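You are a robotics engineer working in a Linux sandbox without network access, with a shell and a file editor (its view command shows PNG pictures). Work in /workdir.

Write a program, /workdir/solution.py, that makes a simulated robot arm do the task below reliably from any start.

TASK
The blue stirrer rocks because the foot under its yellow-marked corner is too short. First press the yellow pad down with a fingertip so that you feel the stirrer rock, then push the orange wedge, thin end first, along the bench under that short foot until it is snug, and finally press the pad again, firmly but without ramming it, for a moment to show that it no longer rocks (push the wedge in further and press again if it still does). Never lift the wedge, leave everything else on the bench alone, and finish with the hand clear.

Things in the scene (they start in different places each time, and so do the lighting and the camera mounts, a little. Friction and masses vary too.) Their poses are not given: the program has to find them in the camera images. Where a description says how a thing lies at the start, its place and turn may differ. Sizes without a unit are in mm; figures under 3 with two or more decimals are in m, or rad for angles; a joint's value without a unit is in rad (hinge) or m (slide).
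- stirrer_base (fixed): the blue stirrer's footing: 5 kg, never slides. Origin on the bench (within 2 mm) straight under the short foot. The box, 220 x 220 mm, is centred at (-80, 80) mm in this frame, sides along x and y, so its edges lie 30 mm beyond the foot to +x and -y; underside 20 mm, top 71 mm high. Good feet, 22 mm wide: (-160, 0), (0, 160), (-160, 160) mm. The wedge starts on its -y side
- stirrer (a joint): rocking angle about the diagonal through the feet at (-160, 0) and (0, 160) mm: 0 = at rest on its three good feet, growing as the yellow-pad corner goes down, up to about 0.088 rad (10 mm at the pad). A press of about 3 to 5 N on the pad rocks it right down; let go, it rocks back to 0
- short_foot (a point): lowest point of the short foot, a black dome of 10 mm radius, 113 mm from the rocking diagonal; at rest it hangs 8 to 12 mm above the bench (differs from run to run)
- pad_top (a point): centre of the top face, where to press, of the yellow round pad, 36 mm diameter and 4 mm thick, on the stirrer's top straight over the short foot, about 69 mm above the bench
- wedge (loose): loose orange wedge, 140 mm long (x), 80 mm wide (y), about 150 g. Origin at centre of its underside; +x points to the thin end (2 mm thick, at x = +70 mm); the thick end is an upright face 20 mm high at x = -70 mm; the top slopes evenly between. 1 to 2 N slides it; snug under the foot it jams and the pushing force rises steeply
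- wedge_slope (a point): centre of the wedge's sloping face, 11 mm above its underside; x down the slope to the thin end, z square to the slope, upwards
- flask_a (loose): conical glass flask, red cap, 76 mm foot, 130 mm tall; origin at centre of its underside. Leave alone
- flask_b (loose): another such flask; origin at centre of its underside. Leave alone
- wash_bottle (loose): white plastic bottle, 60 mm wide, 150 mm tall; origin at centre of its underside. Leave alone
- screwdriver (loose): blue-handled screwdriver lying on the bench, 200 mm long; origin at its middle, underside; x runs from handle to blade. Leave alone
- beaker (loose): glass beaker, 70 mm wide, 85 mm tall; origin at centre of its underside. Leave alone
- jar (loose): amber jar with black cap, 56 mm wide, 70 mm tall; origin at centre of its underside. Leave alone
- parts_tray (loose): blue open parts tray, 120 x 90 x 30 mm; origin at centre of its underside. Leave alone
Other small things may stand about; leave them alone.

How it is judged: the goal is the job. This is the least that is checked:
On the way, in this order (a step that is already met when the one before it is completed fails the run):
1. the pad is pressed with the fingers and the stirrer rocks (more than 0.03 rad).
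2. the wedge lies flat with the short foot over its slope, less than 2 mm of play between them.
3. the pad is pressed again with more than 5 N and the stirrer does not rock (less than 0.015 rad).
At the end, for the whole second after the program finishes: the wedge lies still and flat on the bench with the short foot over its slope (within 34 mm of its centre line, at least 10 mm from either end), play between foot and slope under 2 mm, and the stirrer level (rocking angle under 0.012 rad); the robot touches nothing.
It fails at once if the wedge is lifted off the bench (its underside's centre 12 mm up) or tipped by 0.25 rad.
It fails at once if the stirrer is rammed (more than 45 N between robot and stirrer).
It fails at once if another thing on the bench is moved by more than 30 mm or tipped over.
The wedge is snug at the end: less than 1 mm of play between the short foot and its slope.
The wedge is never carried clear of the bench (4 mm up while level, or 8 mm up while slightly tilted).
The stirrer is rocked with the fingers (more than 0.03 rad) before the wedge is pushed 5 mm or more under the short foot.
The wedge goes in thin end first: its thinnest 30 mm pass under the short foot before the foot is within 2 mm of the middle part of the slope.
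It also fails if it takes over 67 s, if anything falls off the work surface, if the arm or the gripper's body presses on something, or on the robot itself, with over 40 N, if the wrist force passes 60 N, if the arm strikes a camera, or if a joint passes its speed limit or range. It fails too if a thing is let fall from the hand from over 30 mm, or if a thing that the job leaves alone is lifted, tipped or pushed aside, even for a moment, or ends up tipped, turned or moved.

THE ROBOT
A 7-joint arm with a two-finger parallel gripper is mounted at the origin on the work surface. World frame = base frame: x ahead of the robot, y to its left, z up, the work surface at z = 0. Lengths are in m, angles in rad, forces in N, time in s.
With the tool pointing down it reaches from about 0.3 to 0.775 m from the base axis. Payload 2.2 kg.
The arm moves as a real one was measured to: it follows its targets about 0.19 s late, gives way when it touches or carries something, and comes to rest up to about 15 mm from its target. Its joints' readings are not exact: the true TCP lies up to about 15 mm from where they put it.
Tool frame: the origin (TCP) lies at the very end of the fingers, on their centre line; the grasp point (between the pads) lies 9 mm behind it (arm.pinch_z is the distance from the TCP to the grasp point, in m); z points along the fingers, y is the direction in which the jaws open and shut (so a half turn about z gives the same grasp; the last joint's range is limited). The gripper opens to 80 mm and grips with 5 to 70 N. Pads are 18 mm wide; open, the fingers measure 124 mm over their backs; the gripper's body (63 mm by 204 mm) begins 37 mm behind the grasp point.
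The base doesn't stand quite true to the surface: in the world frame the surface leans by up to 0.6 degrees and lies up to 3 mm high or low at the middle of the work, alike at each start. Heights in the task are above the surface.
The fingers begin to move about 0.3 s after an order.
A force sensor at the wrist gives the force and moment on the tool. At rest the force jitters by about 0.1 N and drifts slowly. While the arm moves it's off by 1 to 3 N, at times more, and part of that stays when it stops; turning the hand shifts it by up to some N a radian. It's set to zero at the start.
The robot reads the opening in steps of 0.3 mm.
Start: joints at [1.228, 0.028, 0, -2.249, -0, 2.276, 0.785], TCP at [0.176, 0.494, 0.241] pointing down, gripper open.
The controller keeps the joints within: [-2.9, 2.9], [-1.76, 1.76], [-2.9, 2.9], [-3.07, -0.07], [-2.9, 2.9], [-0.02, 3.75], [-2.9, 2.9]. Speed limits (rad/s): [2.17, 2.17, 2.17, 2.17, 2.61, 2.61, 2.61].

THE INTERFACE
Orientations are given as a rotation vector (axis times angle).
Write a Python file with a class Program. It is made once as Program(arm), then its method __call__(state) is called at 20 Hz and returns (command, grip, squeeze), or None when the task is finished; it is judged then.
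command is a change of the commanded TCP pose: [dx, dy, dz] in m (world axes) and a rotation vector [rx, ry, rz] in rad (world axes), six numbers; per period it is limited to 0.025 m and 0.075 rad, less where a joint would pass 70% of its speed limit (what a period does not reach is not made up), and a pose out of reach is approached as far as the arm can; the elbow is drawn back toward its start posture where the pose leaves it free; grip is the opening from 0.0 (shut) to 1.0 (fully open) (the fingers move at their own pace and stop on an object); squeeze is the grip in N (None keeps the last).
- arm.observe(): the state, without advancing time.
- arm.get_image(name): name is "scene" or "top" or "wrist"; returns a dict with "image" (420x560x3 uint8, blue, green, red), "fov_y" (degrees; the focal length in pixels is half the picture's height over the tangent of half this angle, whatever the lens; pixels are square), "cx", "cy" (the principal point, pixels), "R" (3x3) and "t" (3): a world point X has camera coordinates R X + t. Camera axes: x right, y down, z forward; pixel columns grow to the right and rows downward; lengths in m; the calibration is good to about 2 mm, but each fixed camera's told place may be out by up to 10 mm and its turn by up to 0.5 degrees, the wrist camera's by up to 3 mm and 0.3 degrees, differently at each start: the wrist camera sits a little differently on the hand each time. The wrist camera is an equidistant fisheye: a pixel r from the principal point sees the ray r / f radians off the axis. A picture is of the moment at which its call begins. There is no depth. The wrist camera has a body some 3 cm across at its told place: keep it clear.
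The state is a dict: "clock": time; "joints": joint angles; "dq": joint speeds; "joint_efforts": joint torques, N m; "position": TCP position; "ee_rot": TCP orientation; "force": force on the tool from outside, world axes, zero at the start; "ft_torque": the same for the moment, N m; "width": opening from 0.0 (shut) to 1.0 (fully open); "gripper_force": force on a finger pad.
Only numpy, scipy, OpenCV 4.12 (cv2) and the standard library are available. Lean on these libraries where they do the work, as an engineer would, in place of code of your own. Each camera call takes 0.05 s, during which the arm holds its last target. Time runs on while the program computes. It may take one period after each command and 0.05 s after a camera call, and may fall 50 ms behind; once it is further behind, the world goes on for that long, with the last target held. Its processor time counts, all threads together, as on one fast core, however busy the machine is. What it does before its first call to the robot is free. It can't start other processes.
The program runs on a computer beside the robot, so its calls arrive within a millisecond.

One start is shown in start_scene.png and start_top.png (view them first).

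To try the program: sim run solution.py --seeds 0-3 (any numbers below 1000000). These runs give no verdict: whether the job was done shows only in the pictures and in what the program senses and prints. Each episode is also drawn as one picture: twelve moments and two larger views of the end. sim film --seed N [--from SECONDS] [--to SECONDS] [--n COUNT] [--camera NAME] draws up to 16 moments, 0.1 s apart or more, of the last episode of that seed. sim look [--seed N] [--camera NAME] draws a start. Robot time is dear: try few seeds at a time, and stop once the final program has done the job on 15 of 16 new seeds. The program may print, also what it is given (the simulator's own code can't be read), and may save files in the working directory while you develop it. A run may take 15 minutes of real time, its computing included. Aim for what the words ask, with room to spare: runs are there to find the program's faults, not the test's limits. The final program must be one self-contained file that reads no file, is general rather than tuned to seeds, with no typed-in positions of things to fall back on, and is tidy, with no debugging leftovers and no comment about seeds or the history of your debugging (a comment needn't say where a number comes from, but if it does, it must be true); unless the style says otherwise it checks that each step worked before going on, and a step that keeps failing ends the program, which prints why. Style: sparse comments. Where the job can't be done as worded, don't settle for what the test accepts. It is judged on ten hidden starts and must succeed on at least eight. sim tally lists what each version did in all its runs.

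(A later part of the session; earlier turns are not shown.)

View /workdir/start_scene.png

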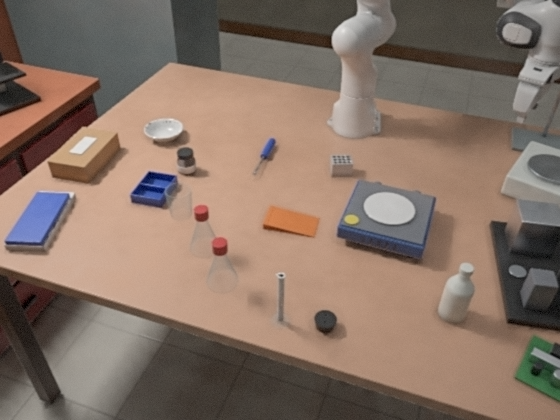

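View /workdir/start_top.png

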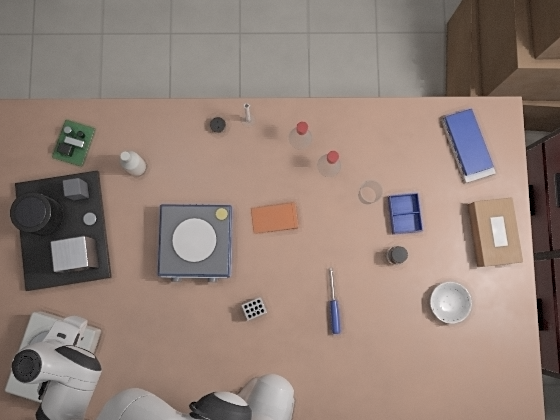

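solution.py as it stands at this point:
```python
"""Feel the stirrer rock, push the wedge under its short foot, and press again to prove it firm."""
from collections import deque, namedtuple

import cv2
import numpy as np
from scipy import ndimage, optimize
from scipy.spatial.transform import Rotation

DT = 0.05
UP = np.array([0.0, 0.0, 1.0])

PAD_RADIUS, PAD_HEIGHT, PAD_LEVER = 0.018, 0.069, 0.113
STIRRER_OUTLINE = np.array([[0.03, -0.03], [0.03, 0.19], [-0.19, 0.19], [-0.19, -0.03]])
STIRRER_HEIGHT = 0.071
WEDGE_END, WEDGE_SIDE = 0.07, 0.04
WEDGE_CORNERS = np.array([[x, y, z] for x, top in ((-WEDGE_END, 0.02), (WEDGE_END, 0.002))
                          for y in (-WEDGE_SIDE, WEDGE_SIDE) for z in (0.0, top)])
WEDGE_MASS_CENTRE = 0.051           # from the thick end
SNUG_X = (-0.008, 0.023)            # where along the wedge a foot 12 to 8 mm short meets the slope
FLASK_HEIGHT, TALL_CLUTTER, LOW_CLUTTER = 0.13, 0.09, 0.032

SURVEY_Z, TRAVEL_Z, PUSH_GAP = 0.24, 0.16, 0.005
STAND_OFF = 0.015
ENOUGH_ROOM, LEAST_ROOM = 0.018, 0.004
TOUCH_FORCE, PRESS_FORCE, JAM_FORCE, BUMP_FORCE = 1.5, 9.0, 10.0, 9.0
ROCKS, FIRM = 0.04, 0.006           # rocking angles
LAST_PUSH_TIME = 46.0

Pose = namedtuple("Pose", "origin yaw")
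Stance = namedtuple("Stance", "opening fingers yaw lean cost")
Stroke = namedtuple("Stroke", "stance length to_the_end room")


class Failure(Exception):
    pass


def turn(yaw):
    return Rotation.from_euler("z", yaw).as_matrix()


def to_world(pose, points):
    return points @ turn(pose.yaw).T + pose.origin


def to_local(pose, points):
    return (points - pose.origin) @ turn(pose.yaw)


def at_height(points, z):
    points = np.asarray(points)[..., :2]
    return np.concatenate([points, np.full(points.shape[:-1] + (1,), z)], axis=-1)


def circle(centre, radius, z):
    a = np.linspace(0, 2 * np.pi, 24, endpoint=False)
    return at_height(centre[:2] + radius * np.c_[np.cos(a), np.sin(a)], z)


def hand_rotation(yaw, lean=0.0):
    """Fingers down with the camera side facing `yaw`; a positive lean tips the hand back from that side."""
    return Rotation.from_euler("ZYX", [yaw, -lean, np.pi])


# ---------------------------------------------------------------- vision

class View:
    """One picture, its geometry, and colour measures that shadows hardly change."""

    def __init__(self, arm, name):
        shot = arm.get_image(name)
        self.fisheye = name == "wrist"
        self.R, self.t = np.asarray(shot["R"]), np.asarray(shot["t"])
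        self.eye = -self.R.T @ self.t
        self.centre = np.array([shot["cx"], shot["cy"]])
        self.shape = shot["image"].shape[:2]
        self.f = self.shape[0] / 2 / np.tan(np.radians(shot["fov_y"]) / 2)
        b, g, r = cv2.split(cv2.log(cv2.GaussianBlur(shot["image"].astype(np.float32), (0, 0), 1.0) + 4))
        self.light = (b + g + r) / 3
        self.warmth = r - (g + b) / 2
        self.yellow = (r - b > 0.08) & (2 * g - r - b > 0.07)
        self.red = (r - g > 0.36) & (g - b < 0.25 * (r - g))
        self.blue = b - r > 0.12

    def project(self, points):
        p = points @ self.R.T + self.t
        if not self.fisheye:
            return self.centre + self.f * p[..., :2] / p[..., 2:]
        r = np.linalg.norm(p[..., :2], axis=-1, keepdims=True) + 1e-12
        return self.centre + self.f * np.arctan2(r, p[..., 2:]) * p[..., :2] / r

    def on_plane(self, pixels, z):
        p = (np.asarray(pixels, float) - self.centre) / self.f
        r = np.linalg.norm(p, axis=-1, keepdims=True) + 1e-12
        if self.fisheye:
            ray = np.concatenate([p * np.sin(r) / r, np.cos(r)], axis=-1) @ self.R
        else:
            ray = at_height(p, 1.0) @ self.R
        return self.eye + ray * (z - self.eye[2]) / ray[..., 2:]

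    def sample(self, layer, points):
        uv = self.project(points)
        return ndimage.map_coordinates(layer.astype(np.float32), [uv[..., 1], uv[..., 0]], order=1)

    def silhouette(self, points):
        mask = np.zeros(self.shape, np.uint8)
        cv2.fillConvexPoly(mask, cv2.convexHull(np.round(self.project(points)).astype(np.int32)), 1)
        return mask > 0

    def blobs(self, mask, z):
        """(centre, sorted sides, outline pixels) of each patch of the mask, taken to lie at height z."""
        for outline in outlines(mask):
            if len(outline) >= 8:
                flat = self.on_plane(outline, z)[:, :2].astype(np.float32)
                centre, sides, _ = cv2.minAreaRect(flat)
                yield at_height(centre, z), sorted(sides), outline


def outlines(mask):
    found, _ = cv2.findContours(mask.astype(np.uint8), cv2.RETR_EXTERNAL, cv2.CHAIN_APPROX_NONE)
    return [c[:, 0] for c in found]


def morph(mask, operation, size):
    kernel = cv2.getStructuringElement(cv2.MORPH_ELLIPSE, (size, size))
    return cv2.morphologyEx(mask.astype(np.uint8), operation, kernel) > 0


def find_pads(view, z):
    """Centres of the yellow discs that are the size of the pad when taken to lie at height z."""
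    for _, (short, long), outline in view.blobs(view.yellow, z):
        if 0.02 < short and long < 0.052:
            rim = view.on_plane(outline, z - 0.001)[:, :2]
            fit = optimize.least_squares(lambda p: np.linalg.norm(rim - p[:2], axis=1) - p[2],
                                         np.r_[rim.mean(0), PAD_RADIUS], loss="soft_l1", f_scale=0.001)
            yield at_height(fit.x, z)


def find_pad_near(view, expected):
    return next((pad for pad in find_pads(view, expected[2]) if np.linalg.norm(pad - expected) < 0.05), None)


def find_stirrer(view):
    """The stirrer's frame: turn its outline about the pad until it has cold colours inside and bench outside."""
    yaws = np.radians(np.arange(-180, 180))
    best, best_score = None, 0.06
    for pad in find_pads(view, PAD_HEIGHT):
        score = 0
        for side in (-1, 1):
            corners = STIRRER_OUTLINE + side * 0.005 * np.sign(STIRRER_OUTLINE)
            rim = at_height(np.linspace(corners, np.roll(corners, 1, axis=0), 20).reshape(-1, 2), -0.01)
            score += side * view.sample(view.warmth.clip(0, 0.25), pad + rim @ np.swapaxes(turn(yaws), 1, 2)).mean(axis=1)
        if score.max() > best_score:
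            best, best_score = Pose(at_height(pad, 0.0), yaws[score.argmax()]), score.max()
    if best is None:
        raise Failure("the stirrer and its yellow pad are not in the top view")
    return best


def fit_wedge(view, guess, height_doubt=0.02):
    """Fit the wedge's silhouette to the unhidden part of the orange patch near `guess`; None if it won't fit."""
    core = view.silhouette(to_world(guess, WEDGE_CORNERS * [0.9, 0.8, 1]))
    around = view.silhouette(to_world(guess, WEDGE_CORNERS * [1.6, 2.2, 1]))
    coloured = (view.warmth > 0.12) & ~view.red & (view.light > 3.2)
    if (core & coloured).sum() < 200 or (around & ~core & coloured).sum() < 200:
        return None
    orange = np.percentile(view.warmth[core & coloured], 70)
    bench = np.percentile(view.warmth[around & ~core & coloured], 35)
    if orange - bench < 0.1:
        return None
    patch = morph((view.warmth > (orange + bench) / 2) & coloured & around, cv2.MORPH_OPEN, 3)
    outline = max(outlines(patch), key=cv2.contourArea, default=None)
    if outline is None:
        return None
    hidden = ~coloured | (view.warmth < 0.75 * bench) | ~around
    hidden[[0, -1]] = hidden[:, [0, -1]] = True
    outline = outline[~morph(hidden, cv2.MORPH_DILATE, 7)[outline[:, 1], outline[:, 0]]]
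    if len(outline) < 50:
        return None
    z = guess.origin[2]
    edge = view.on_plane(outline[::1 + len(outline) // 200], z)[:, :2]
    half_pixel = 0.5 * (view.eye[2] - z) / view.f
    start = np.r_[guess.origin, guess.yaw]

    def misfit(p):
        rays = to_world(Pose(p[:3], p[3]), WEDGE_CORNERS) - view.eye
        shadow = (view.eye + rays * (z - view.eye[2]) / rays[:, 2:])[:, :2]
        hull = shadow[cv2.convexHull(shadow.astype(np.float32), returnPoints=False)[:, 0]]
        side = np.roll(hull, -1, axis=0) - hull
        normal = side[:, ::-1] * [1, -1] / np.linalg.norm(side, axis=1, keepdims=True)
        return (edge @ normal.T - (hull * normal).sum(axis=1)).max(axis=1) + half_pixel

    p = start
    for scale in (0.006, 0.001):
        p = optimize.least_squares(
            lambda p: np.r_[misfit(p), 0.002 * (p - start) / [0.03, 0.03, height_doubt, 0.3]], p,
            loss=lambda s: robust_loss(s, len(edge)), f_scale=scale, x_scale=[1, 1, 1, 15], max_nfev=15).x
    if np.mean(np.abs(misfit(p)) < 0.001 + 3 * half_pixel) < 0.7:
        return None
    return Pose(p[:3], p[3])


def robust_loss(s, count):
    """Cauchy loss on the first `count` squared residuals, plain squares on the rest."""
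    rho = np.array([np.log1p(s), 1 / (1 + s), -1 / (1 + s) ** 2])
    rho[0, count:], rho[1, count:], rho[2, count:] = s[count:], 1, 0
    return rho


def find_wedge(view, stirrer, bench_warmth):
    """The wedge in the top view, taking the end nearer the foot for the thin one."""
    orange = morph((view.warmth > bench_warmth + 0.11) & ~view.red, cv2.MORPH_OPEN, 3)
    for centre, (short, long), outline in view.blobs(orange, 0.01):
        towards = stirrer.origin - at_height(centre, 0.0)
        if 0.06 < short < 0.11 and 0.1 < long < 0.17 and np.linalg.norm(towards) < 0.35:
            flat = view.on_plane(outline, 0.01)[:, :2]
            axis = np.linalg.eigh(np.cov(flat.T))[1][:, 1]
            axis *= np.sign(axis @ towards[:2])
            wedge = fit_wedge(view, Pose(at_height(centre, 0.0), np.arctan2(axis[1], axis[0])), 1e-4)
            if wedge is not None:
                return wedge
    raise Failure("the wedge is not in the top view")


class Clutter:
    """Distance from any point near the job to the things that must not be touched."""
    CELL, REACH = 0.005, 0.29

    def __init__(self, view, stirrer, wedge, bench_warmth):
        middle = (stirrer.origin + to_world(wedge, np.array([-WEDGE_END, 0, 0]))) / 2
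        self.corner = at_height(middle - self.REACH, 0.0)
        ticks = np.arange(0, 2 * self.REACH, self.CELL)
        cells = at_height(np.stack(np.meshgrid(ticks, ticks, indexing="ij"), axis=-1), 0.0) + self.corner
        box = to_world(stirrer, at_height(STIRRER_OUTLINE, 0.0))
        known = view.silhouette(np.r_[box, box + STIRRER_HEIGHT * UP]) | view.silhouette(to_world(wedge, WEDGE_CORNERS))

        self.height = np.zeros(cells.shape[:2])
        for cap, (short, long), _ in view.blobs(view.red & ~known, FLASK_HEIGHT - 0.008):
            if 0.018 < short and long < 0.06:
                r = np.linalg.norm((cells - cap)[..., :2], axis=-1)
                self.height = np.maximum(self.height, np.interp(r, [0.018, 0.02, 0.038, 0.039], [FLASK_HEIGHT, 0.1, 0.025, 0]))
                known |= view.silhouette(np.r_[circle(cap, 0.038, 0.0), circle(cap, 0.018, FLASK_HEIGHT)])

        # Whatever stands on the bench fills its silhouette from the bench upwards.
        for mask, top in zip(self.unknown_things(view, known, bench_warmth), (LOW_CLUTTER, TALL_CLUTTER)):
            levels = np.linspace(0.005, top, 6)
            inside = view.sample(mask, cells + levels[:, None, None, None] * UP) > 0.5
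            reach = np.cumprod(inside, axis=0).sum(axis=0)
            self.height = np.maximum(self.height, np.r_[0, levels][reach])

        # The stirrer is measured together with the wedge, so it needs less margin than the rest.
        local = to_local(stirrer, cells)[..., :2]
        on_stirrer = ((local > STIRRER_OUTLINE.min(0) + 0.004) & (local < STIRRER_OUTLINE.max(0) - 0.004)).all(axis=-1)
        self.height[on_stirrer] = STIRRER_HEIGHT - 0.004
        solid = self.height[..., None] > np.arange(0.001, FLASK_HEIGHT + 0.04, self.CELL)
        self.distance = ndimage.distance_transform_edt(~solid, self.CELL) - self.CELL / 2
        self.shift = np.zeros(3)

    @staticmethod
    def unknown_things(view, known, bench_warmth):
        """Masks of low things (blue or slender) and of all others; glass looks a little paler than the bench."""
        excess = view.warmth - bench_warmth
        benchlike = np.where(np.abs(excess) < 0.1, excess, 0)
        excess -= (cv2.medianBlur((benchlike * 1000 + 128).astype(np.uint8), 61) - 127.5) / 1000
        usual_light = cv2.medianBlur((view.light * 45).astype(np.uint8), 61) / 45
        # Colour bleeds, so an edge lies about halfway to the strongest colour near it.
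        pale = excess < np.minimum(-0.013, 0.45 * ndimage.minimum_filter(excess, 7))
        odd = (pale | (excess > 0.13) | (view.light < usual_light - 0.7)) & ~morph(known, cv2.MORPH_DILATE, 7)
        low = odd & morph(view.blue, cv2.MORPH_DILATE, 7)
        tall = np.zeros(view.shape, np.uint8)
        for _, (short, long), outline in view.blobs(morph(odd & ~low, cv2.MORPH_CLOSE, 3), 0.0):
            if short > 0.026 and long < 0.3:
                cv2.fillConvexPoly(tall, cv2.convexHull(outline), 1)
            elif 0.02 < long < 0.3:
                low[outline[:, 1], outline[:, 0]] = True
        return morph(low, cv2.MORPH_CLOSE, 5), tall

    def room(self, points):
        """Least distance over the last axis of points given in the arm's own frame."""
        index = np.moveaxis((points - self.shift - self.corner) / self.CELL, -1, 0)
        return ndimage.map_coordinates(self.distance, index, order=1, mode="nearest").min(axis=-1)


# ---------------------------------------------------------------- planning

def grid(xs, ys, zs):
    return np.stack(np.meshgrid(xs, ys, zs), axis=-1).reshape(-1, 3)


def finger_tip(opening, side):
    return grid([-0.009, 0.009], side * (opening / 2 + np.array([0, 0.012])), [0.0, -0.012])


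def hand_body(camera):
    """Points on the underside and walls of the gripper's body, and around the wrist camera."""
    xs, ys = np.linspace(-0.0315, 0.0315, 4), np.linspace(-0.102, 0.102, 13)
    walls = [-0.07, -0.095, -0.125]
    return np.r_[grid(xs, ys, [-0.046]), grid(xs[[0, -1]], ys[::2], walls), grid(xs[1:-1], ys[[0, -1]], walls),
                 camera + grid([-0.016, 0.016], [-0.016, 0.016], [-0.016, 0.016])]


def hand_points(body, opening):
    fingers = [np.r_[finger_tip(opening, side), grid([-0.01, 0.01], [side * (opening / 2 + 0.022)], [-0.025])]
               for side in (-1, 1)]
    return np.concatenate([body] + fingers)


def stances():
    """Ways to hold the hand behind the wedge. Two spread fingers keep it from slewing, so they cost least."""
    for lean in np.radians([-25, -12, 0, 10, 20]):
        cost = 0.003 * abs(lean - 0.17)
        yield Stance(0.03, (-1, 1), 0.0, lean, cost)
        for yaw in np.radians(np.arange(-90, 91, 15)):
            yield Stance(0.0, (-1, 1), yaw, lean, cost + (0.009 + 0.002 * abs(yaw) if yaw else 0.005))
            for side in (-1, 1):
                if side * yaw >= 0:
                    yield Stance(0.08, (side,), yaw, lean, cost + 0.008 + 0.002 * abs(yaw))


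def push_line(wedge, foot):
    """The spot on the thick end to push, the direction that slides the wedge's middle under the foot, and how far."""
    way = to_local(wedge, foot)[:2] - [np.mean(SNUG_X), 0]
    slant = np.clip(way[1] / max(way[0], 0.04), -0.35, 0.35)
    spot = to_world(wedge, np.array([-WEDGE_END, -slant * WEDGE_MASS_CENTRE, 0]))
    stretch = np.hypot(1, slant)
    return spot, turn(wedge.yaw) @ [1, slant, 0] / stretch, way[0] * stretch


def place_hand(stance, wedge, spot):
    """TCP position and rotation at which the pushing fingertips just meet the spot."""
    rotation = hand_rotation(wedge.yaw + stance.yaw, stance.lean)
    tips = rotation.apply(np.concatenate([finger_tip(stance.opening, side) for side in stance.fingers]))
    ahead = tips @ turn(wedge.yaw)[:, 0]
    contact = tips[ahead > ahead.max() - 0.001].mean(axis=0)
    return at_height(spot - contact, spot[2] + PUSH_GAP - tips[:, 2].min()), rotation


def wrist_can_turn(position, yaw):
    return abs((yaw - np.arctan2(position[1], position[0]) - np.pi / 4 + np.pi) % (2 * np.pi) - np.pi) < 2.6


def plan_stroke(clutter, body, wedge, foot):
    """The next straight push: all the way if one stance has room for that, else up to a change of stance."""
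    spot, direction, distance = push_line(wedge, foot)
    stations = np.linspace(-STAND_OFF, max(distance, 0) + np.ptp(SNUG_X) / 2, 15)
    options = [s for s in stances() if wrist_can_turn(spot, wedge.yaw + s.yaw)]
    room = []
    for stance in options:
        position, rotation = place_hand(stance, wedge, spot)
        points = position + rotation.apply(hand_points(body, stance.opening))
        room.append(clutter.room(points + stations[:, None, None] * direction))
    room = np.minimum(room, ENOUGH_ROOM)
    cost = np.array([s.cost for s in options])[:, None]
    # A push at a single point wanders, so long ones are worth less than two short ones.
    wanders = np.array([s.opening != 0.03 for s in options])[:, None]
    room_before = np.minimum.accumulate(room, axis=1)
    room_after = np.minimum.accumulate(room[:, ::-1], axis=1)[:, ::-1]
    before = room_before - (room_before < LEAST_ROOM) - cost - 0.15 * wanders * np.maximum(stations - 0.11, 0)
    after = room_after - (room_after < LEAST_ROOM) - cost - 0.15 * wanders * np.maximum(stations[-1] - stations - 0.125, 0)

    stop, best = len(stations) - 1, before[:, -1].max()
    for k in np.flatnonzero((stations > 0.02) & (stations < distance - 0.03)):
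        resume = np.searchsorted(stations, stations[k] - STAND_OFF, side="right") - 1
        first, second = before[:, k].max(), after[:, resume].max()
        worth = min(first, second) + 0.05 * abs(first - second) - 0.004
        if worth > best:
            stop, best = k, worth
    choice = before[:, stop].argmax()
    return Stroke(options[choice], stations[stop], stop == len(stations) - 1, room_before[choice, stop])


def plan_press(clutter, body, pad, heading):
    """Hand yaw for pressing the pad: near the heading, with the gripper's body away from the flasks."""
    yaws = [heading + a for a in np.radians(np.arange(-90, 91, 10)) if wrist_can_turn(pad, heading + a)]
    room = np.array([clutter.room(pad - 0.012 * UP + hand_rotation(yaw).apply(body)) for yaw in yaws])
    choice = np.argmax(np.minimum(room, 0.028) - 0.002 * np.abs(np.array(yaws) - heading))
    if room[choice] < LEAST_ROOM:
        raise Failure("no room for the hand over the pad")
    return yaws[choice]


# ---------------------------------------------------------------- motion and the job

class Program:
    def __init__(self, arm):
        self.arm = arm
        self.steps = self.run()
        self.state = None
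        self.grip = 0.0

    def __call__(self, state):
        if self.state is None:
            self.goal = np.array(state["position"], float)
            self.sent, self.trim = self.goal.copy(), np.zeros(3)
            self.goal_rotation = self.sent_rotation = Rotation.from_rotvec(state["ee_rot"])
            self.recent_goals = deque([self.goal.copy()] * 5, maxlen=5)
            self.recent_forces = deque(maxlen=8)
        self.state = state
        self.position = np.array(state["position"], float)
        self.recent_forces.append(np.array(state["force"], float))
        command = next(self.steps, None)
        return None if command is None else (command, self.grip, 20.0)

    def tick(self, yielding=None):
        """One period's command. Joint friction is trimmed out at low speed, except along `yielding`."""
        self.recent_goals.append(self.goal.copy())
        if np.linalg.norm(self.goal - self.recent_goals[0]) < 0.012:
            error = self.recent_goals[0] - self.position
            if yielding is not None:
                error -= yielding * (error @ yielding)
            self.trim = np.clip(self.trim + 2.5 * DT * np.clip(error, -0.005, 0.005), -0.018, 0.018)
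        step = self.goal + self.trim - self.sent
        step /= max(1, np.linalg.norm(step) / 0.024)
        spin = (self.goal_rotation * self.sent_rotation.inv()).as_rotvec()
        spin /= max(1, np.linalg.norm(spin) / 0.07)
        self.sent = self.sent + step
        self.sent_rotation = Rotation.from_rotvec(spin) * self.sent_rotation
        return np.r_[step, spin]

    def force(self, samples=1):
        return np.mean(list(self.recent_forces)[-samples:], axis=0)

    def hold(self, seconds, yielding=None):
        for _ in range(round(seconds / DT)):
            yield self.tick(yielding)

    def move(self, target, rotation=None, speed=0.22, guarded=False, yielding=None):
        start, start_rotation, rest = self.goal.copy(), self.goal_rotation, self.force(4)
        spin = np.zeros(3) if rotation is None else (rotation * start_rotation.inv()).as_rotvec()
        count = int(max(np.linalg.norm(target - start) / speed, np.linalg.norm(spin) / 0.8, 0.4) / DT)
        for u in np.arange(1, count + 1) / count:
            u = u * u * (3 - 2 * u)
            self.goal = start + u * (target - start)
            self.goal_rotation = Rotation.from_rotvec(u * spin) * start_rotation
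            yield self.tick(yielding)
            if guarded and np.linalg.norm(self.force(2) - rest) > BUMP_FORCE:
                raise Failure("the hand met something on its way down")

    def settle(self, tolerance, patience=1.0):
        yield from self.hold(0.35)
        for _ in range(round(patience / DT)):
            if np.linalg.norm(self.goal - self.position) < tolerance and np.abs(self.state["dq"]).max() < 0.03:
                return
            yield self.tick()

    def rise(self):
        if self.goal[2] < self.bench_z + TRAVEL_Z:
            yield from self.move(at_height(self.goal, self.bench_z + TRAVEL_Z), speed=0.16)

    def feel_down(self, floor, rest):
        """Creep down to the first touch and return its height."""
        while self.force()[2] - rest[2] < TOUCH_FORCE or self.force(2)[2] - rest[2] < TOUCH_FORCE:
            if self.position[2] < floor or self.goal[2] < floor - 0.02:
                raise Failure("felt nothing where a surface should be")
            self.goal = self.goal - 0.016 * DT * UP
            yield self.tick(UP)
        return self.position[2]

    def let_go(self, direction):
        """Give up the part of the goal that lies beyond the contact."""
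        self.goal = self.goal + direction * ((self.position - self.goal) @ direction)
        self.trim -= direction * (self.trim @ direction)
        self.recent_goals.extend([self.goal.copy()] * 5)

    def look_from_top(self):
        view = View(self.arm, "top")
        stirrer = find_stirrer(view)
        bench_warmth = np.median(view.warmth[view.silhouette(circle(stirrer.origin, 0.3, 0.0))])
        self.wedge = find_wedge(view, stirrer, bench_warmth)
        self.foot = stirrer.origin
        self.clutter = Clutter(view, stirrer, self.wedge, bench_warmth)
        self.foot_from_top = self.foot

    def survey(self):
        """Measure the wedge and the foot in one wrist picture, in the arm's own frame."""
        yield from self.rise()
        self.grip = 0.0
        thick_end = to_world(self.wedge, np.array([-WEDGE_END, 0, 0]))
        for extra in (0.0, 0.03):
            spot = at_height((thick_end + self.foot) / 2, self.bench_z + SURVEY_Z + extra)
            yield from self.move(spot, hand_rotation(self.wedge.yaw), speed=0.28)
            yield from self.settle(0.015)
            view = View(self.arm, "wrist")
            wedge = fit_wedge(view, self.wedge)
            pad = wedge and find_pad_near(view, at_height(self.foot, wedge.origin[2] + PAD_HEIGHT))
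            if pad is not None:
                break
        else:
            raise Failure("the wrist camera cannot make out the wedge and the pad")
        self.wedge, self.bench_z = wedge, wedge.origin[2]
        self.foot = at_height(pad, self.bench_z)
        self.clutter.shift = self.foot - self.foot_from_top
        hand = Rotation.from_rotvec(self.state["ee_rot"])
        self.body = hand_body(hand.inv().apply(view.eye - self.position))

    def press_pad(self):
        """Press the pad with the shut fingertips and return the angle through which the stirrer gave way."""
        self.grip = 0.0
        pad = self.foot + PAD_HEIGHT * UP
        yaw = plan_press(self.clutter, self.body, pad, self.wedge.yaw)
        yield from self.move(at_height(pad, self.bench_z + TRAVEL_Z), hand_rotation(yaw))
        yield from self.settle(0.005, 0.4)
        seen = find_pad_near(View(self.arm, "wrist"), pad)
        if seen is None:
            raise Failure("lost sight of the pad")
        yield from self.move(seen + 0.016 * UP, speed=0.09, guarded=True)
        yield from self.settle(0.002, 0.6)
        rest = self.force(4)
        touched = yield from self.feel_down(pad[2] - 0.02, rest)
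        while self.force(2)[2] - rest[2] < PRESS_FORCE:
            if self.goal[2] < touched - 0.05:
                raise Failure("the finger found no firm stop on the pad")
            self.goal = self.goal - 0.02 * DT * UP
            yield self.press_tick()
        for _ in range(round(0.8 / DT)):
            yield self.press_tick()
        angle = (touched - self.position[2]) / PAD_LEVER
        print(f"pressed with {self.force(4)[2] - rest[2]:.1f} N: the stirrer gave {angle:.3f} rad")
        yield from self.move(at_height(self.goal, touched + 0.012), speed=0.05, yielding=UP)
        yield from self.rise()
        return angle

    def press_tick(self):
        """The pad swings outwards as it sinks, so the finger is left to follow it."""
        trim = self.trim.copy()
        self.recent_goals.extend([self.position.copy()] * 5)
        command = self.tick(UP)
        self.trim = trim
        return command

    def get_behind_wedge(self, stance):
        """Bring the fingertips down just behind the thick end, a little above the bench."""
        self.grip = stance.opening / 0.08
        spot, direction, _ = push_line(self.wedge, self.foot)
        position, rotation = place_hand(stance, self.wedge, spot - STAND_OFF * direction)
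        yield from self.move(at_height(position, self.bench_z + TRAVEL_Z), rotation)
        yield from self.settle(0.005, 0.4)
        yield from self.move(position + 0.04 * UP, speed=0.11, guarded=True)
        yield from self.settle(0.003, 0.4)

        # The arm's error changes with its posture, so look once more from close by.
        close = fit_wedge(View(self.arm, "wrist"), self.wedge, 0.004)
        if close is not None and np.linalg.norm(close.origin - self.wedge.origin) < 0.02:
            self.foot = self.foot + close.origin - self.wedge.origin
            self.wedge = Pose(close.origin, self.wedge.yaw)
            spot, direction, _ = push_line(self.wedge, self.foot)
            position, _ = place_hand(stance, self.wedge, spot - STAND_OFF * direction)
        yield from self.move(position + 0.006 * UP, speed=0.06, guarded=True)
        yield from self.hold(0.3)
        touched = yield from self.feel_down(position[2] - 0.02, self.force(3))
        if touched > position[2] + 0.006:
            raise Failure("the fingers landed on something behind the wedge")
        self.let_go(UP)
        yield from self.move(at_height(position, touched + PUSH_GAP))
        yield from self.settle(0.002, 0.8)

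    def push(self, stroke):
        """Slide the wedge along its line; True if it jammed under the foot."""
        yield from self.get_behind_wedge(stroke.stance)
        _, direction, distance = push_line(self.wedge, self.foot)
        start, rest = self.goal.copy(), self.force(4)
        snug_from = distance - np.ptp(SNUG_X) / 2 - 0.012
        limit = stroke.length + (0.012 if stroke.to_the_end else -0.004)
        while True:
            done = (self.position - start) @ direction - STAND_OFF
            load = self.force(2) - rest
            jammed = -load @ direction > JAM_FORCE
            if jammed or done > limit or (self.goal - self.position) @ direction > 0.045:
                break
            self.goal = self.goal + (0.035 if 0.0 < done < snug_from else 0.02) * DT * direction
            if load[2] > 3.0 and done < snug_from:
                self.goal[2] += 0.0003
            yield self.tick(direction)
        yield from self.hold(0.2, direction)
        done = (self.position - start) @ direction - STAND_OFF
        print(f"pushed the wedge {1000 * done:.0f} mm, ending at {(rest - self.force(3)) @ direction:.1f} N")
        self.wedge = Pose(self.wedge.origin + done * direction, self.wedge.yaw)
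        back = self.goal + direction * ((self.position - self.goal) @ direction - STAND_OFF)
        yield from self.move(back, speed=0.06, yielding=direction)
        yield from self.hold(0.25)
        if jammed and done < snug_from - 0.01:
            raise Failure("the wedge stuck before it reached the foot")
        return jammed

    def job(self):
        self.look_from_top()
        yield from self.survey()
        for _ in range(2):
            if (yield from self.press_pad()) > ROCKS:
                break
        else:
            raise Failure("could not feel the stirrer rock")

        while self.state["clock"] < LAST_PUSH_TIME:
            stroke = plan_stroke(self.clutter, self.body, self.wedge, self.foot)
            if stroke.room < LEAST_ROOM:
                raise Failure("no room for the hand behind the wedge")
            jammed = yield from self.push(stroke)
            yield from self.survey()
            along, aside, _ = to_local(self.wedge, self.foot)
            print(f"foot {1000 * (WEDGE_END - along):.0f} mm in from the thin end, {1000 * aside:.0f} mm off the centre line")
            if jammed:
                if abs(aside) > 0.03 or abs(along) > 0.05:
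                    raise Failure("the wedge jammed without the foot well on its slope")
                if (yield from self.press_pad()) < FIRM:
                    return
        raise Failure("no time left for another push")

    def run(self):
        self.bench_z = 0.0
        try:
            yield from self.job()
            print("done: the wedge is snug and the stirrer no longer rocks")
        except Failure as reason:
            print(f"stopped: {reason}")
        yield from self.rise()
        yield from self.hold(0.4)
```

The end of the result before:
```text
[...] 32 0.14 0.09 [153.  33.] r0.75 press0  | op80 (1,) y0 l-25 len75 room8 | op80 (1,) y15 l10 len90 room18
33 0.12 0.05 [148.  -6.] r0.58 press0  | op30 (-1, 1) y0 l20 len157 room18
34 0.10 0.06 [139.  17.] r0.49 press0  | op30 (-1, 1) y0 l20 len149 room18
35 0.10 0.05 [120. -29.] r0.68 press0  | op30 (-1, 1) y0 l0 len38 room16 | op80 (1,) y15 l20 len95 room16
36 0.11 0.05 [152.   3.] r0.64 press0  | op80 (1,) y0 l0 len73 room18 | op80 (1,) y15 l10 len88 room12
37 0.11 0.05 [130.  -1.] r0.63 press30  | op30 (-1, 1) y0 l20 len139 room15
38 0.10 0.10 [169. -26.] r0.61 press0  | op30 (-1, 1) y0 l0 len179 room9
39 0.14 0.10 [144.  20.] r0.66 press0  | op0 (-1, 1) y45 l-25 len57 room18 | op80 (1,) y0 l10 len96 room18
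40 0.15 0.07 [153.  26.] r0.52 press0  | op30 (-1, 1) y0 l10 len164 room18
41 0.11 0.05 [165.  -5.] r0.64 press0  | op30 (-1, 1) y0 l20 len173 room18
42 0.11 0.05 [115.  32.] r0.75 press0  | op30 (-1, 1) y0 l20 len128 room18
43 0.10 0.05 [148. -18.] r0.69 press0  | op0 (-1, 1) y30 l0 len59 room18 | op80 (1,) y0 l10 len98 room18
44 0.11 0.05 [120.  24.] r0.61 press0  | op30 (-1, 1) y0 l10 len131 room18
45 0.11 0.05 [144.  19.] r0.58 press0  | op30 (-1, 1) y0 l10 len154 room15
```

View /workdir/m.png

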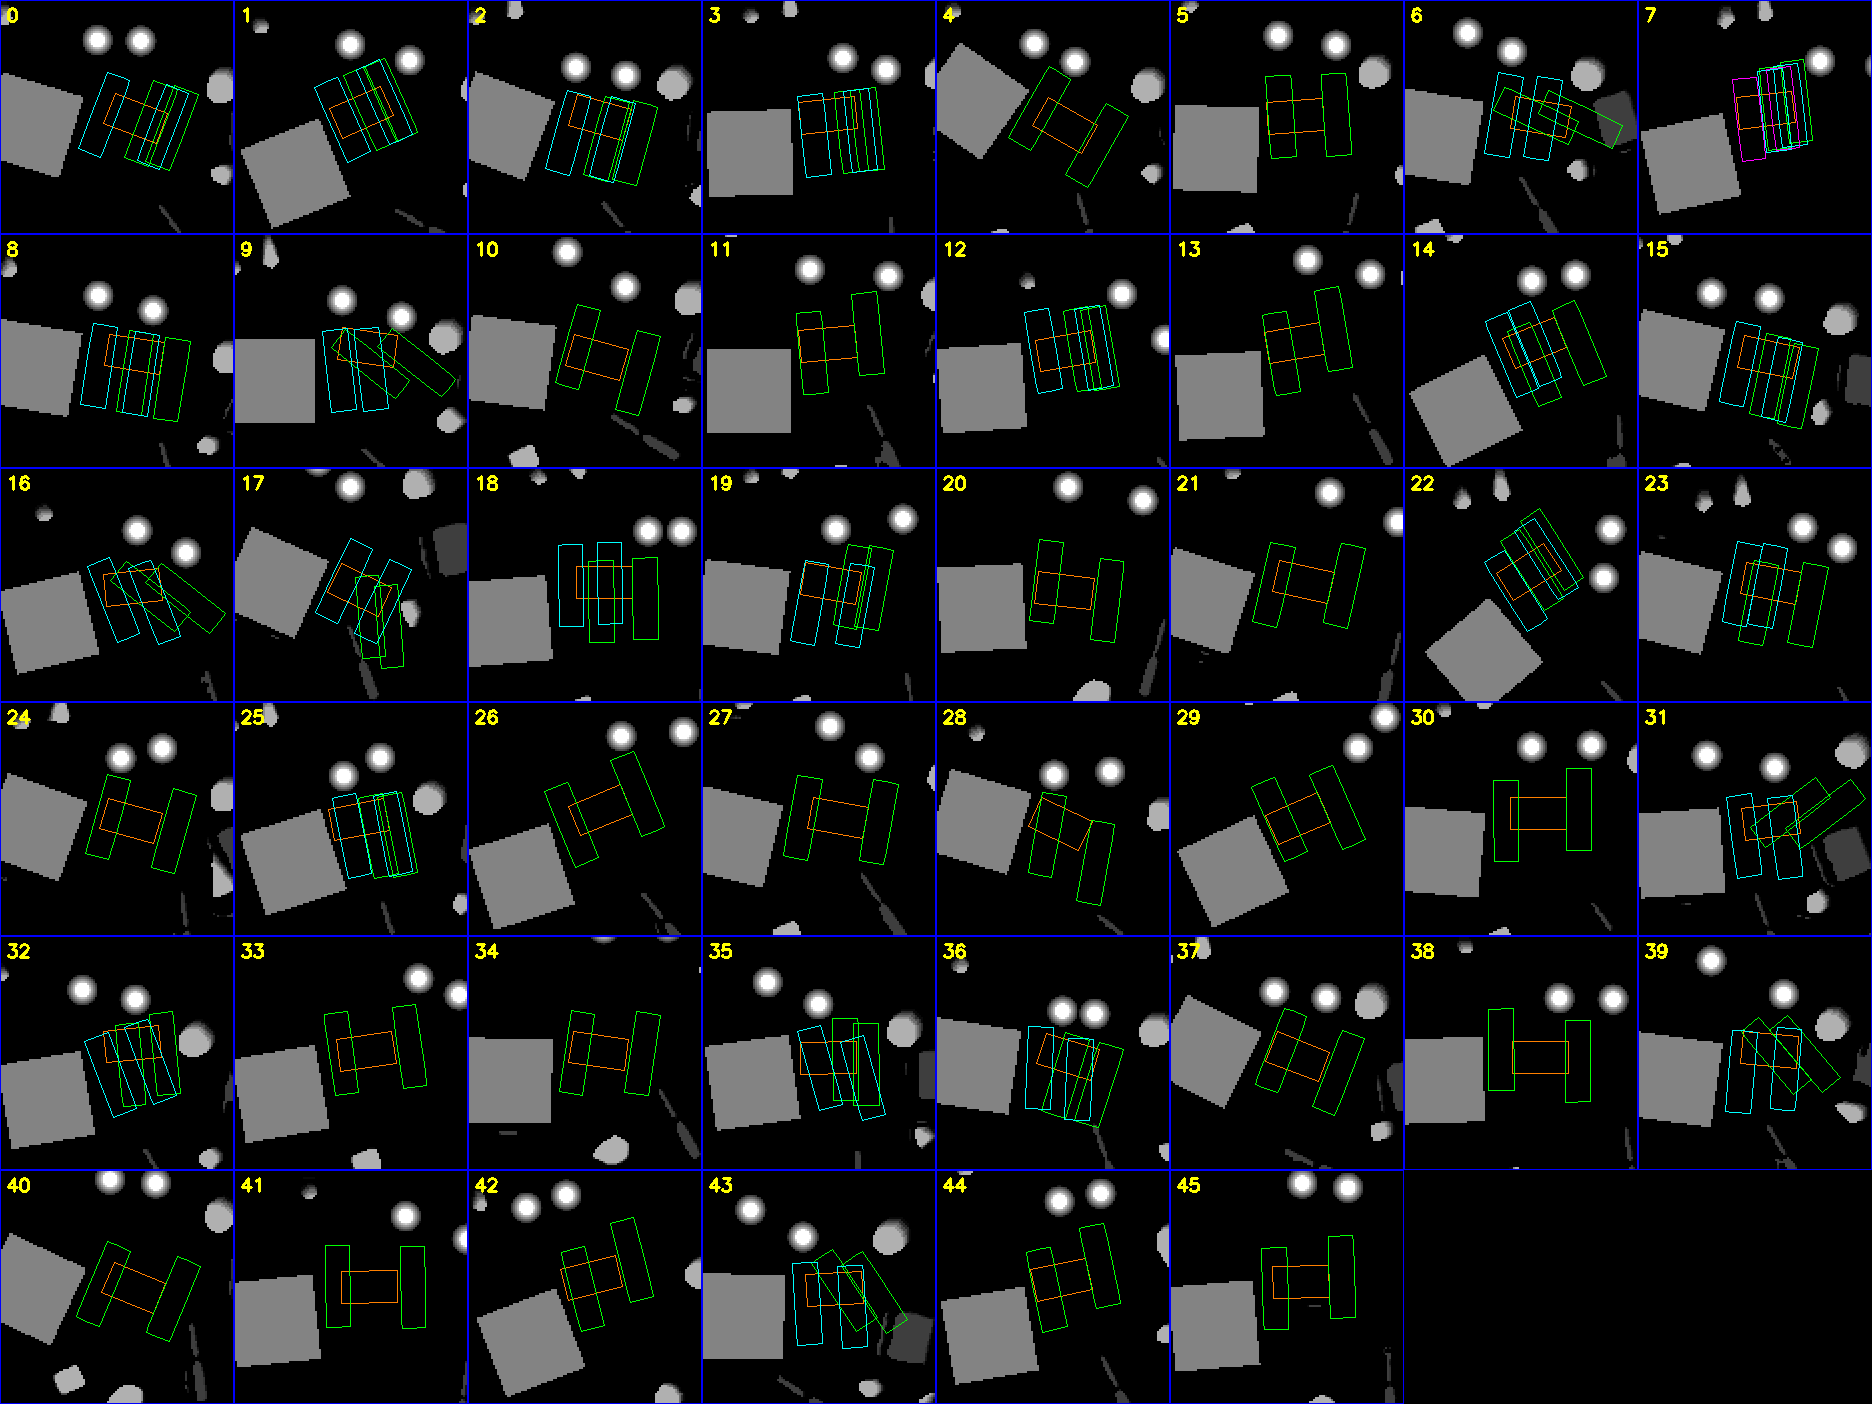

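```bash
cd /workdir; cat > ed.py <<'E'
s=open('solution.py').read()
def rep(a,b):
    global s
    assert a in s,a
    s=s.replace(a,b)
def block(a,b,new):
    global s
    i=s.index(a); j=s.index(b,i); s=s[:i]+new+s[j:]
def save(): open('solution.py','w').write(s)
E
python3 - <<'E'
from ed import *
block("        self.height = np.zeros(cells","        # Whatever stands",'''        # Flasks and jar are placed by their caps.
        self.height = np.zeros(cells.shape[:2])
        usual_light = cv2.medianBlur((view.light * 45).astype(np.uint8), 61) / 45
        black = (view.light < usual_light - 0.45) & (view.warmth < bench_warmth) & ~morph(view.blue, cv2.MORPH_DILATE, 3)
        for caps, (radii, heights) in ((view.red, FLASK_PROFILE), (morph(black, cv2.MORPH_OPEN, 7), JAR_PROFILE)):
            for cap, (short, long), _ in view.blobs(caps & ~known, heights[0] - 0.008):
                if radii[0] < short and long < 3.3 * radii[0]:
                    r = np.linalg.norm((cells - cap)[..., :2], axis=-1)
                    self.height = np.maximum(self.height, np.interp(r, radii, heights, right=0))
                    known |= view.silhouette(np.r_[circle(cap, radii[-1], 0.0), circle(cap, radii[0], heights[0])])

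''')
rep("FLASK_HEIGHT, TALL_CLUTTER, LOW_CLUTTER = 0.13, 0.09, 0.032","""FLASK_PROFILE = ([0.018, 0.02, 0.039], [0.13, 0.1, 0.025])      # radii and the heights there
JAR_PROFILE = ([0.028, 0.031], [0.072, 0.072])
TALL_CLUTTER, LOW_CLUTTER = 0.09, 0.032""")
rep("np.arange(0.001, FLASK_HEIGHT + 0.04, self.CELL)","np.arange(0.001, 0.17, self.CELL)")
rep("        usual_light = cv2.medianBlur((view.light * 45).astype(np.uint8), 61) / 45\n        # Colour","        # Colour")
rep("(pale | (excess > 0.13) | (view.light < usual_light - 0.7))","(pale | (excess > 0.13))")
rep("ENOUGH_ROOM, LEAST_ROOM = 0.018, 0.004","LEAST_ROOM = 0.004")
rep("    room = np.minimum(room, ENOUGH_ROOM)\n","")
rep("room_before - (room_before < LEAST_ROOM) - cost","worth_of(room_before) - cost")
rep("room_after - (room_after < LEAST_ROOM) - cost","worth_of(room_after) - cost")
rep("np.minimum.accumulate(room[:, ::-1], axis=1)[:, ::-1]","np.fliplr(np.minimum.accumulate(np.fliplr(room), axis=1))")
rep("def plan_stroke",'''def worth_of(room):
    return np.interp(room, [LEAST_ROOM - 0.001, LEAST_ROOM, 0.013, 0.02], [-1, -0.012, 0.013, 0.018])


def plan_stroke''')
save()
E
OMP_NUM_THREADS=1 python3 off.py
cat > wrap.py <<'E'

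import pickle as _pk, time as _t
_P=Program; _V=View; _shots=[]; _fw=fit_wedge; _ps=plan_stroke
class _Arm:
    def __init__(s,a): s.a=a
    def get_image(s,n):
        im=s.a.get_image(n); _shots.append([n,im,s.a.observe(),None]); return im
def fit_wedge(v,g,*a):
    r=_fw(v,g,*a); _shots[-1][3]=(tuple(g),r and tuple(r))
    print('  fit t=%.1f'%_shots[-1][2]['clock'],r and (np.round(r.origin*1000,1),np.round((r.origin-g.origin)*1000,1),round(np.degrees(r.yaw-g.yaw),1)))
    return r
def plan_stroke(*a):
    r=_ps(*a); k=r.stance; print('  plan',k.opening,k.fingers,round(np.degrees(k.yaw)),round(np.degrees(k.lean)),'len %.0f room %.0f'%(r.length*1e3,r.room*1e3),r.to_the_end); return r
class Program(_P):
    def __init__(s,arm): super().__init__(_Arm(arm)); s.log=[]
    def feel_down(s,floor,rest):
        z=yield from super().feel_down(floor,rest); print('  touch t=%.1f err %.1f'%(s.state['clock'],1000*(z-floor-0.02))); return z
    def __call__(s,st):
        c=super().__call__(st); s.log.append((dict(st),s.goal.copy(),s.sent.copy()))
        if c is None:
            n='d/r_%d.pkl'%(_t.time()*100%1e8); _pk.dump((s.log,_shots),open('/workdir/'+n,'wb')); print(n)
        return c
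E
cat solution.py wrap.py > dev.py; sim run dev.py --seeds 5; sim run dev.py --seeds 8
```

View /workdir/m.png

```text
0 0.19 0.11 [162.  24.] r0.63 press0  | op30 (-1, 1) y0 l0 len39 room23 | op30 (-1, 1) y0 l20 len134 room23
1 0.16 0.09 [130.  -3.] r0.67 press0  | op30 (-1, 1) y0 l-25 len40 room24 | op30 (-1, 1) y0 l10 len99 room20
2 0.16 0.10 [145.  15.] r0.63 press20  | op80 (1,) y0 l10 len57 room25 | op80 (1,) y0 l10 len97 room20
3 0.16 0.10 [117.  -1.] r0.65 press0  | op80 (1,) y15 l0 len25 room26 | op80 (1,) y0 l10 len100 room20
4 0.12 0.10 [146.  -9.] r0.56 press-30  | op30 (-1, 1) y0 l10 len58 room31 | op80 (1,) y0 l20 len97 room28
5 0.18 0.05 [115.  -4.] r0.61 press0  | op30 (-1, 1) y0 l10 len123 room22
6 0.12 0.05 [170.  13.] r0.62 press0  | op0 (-1, 1) y60 l0 len110 room19 | op30 (-1, 1) y0 l10 len69 room20
7 0.12 0.06 [130.  24.] r0.65 press0  | op30 (-1, 1) y0 l-25 len41 room13 | op30 (-1, 1) y0 l10 len26 room22 | op30 (-1, 1) y0 l20 len74 room19
8 0.11 0.06 [161.  -6.] r0.67 press20  | op80 (1,) y0 l10 len77 room22 | op80 (1,) y0 l10 len92 room20
9 0.12 0.06 [154.  27.] r0.69 press0  | op0 (-1, 1) y60 l-25 len88 room7 | op80 (1,) y15 l10 len77 room15
10 0.15 0.08 [140. -19.] r0.56 press0  | op30 (-1, 1) y0 l20 len149 room15
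11 0.11 0.05 [120.  28.] r0.60 press0  | op30 (-1, 1) y0 l10 len132 room15
12 0.12 0.09 [133. -15.] r0.69 press0  | op30 (-1, 1) y0 l-12 len30 room19 | op30 (-1, 1) y0 l10 len112 room21
13 0.11 0.06 [116.  29.] r0.60 press0  | op30 (-1, 1) y0 l20 len128 room27
14 0.12 0.05 [151.   7.] r0.65 press0  | op80 (1,) y0 l10 len109 room28 | op30 (-1, 1) y0 l20 len50 room15
15 0.11 0.06 [145. -20.] r0.62 press-40  | op0 (-1, 1) y-75 l-12 len58 room20 | op80 (1,) y0 l10 len97 room20
16 0.13 0.06 [149. -25.] r0.67 press0  | op80 (1,) y45 l0 len73 room24 | op80 (1,) y15 l20 len88 room24
17 0.11 0.06 [123.  -6.] r0.50 press0  | op30 (-1, 1) y0 l10 len58 room-2 | op30 (-1, 1) y0 l10 len73 room14
18 0.11 0.06 [169.   8.] r0.63 press0  | op80 (1,) y0 l10 len109 room31 | op30 (-1, 1) y0 l20 len69 room22
19 0.11 0.06 [128.  15.] r0.58 press0  | op30 (-1, 1) y0 l20 len39 room16 | op80 (1,) y0 l20 len98 room23
20 0.12 0.07 [133. -24.] r0.49 press0  | op30 (-1, 1) y0 l20 len144 room11
21 0.11 0.06 [149.  30.] r0.57 press0  | op30 (-1, 1) y0 l10 len161 room20
22 0.11 0.04 [139.  31.] r0.73 press0  | op30 (-1, 1) y0 l-25 len56 room21 | op30 (-1, 1) y0 l20 len95 room17
23 0.11 0.05 [149.  22.] r0.68 press0  | op80 (1,) y0 l10 len109 room23 | op30 (-1, 1) y0 l10 len50 room20
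24 0.10 0.05 [143.   7.] r0.63 press0  | op30 (-1, 1) y0 l20 len152 room14
25 0.11 0.04 [111. -16.] r0.68 press0  | op80 (1,) y0 l-12 len33 room23 | op80 (1,) y0 l20 len87 room12
26 0.10 0.06 [159.   7.] r0.61 press0  | op30 (-1, 1) y0 l-25 len63 room16 | op30 (-1, 1) y0 l10 len104 room19
27 0.16 0.11 [166.  19.] r0.61 press0  | op30 (-1, 1) y0 l10 len175 room21
28 0.17 0.11 [116.  -9.] r0.59 press20  | op80 (1,) y15 l20 len125 room15
29 0.17 0.10 [122. -25.] r0.57 press0  | op30 (-1, 1) y0 l20 len133 room25
30 0.19 0.10 [158.  23.] r0.60 press0  | op30 (-1, 1) y0 l10 len168 room21
31 0.15 0.09 [149. -25.] r0.68 press0  | op80 (-1,) y-60 l10 len72 room22 | op80 (1,) y0 l10 len87 room20
32 0.19 0.12 [153.  33.] r0.75 press0  | op80 (1,) y0 l-25 len75 room8 | op80 (1,) y15 l10 len90 room19
33 0.16 0.12 [148.  -6.] r0.58 press0  | op30 (-1, 1) y0 l20 len157 room25
34 0.16 0.12 [139.  17.] r0.49 press0  | op30 (-1, 1) y0 l20 len149 room19
35 0.17 0.09 [120. -29.] r0.68 press0  | op80 (1,) y15 l10 len133 room15
36 0.17 0.11 [152.   3.] r0.64 press0  | op80 (1,) y0 l-12 len60 room20 | op80 (1,) y15 l10 len100 room11
37 0.15 0.06 [130.  -1.] r0.63 press30  | op30 (-1, 1) y0 l20 len139 room15
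38 0.12 0.06 [169. -26.] r0.61 press0  | op30 (-1, 1) y0 l-25 len82 room14 | op80 (1,) y0 l20 len97 room25
39 0.12 0.05 [144.  20.] r0.66 press0  | op80 (1,) y30 l-25 len81 room22 | op80 (1,) y0 l20 len72 room28
40 0.14 0.11 [153.  26.] r0.52 press0  | op30 (-1, 1) y0 l10 len164 room20
41 0.18 0.11 [165.  -5.] r0.64 press0  | op30 (-1, 1) y0 l20 len173 room20
42 0.17 0.10 [115.  32.] r0.75 press0  | op30 (-1, 1) y0 l20 len128 room20
43 0.18 0.11 [148. -18.] r0.69 press0  | op80 (-1,) y-75 l20 len59 room19 | op80 (1,) y0 l10 len98 room20
44 0.17 0.11 [120.  24.] r0.61 press0  | op30 (-1, 1) y0 l10 len131 room20
45 0.20 0.13 [144.  19.] r0.58 press0  | op30 (-1, 1) y0 l10 len154 room15
seed 5: ran (35.77 s, 0.22 s of it while the program computed)
  peaks (forces smoothed over 0.04 s; joint_speed as a share of its limit): {'wrist_N': 12.44, 'joint_speed': 0.44}
  printed:
      fit t=0.1 (array([ 570.7, -113.7,   -0. ]), array([-1.7,  1. , -0. ]), np.float64(-2.3))
      fit t=4.2 (array([ 576.6, -123.3,    7.2]), array([ 5.8, -9.6,  7.2]), np.float64(1.0))
      touch t=8.7 err -5.6
    pressed with 10.9 N: the stirrer gave 0.090 rad
      plan 0.03 (-1, 1) 0 10 len 122 room 22 True
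      fit t=15.0 (array([ 5.724e+02, -1.199e+02,  4.000e-01]), array([-4.2,  3.4, -6.8]), np.float64(0.0))
      touch t=16.7 err -2.7
    pushed the wedge 112 mm, ending at 11.1 N
      fit t=27.4 (array([575. , -11.3,   8.9]), array([ 4.2, -3.8,  8.5]), np.float64(-0.9))
    foot 67 mm in from the thin end, -1 mm off the centre line
      touch t=31.5 err -6.8
    pressed with 11.2 N: the stirrer gave 0.003 rad
    done: the wedge is snug and the stirrer no longer rocks
    d/r_21862040.pkl
seed 5 drawn, picture: /workdir/pics/film_2_5.png
1 run
seed 8: ran (49.22 s, 0.17 s of it while the program computed)
  peaks (forces smoothed over 0.04 s; joint_speed as a share of its limit): {'wrist_N': 12.65, 'joint_speed': 0.51}
  printed:
      fit t=0.1 (array([ 652.1, -179. ,    0. ]), array([1.7, 1.2, 0. ]), np.float64(0.4))
      fit t=4.3 (array([ 651., -187.,   10.]), array([-1.1, -8. , 10. ]), np.float64(-0.5))
      touch t=9.2 err -6.4
    pressed with 9.7 N: the stirrer gave 0.093 rad
      plan 0.08 (1,) 0 10 len 77 room 24 False
      fit t=16.1 (array([ 647.4, -181.7,    3.8]), array([-3.6,  5.3, -6.2]), np.float64(1.1))
      touch t=17.9 err -4.7
    pushed the wedge 80 mm, ending at 0.5 N
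      fit t=25.6 (array([ 671.3, -108.5,   15.4]), array([ 9.9, -5.9, 11.6]), np.float64(-4.8))
    foot -10 mm in from the thin end, 10 mm off the centre line
      plan 0.08 (1,) 0 20 len 88 room 18 True
      fit t=28.5 (array([ 667.1, -104.6,    3.5]), array([ -4.2,   3.9, -11.9]), np.float64(0.9))
      touch t=30.5 err -5.8
    pushed the wedge 87 mm, ending at 11.2 N
      fit t=40.8 (array([689.1, -33.7,   9.1]), array([ 13.6, -15.9,   5.7]), np.float64(-7.1))
    foot 66 mm in from the thin end, 9 mm off the centre line
      touch t=44.9 err -5.3
    pressed with 11.5 N: the stirrer gave 0.004 rad
    done: the wedge is snug and the stirrer no longer rocks
    d/r_21869464.pkl
seed 8 drawn, picture: /workdir/pics/film_3_8.png
1 run
```

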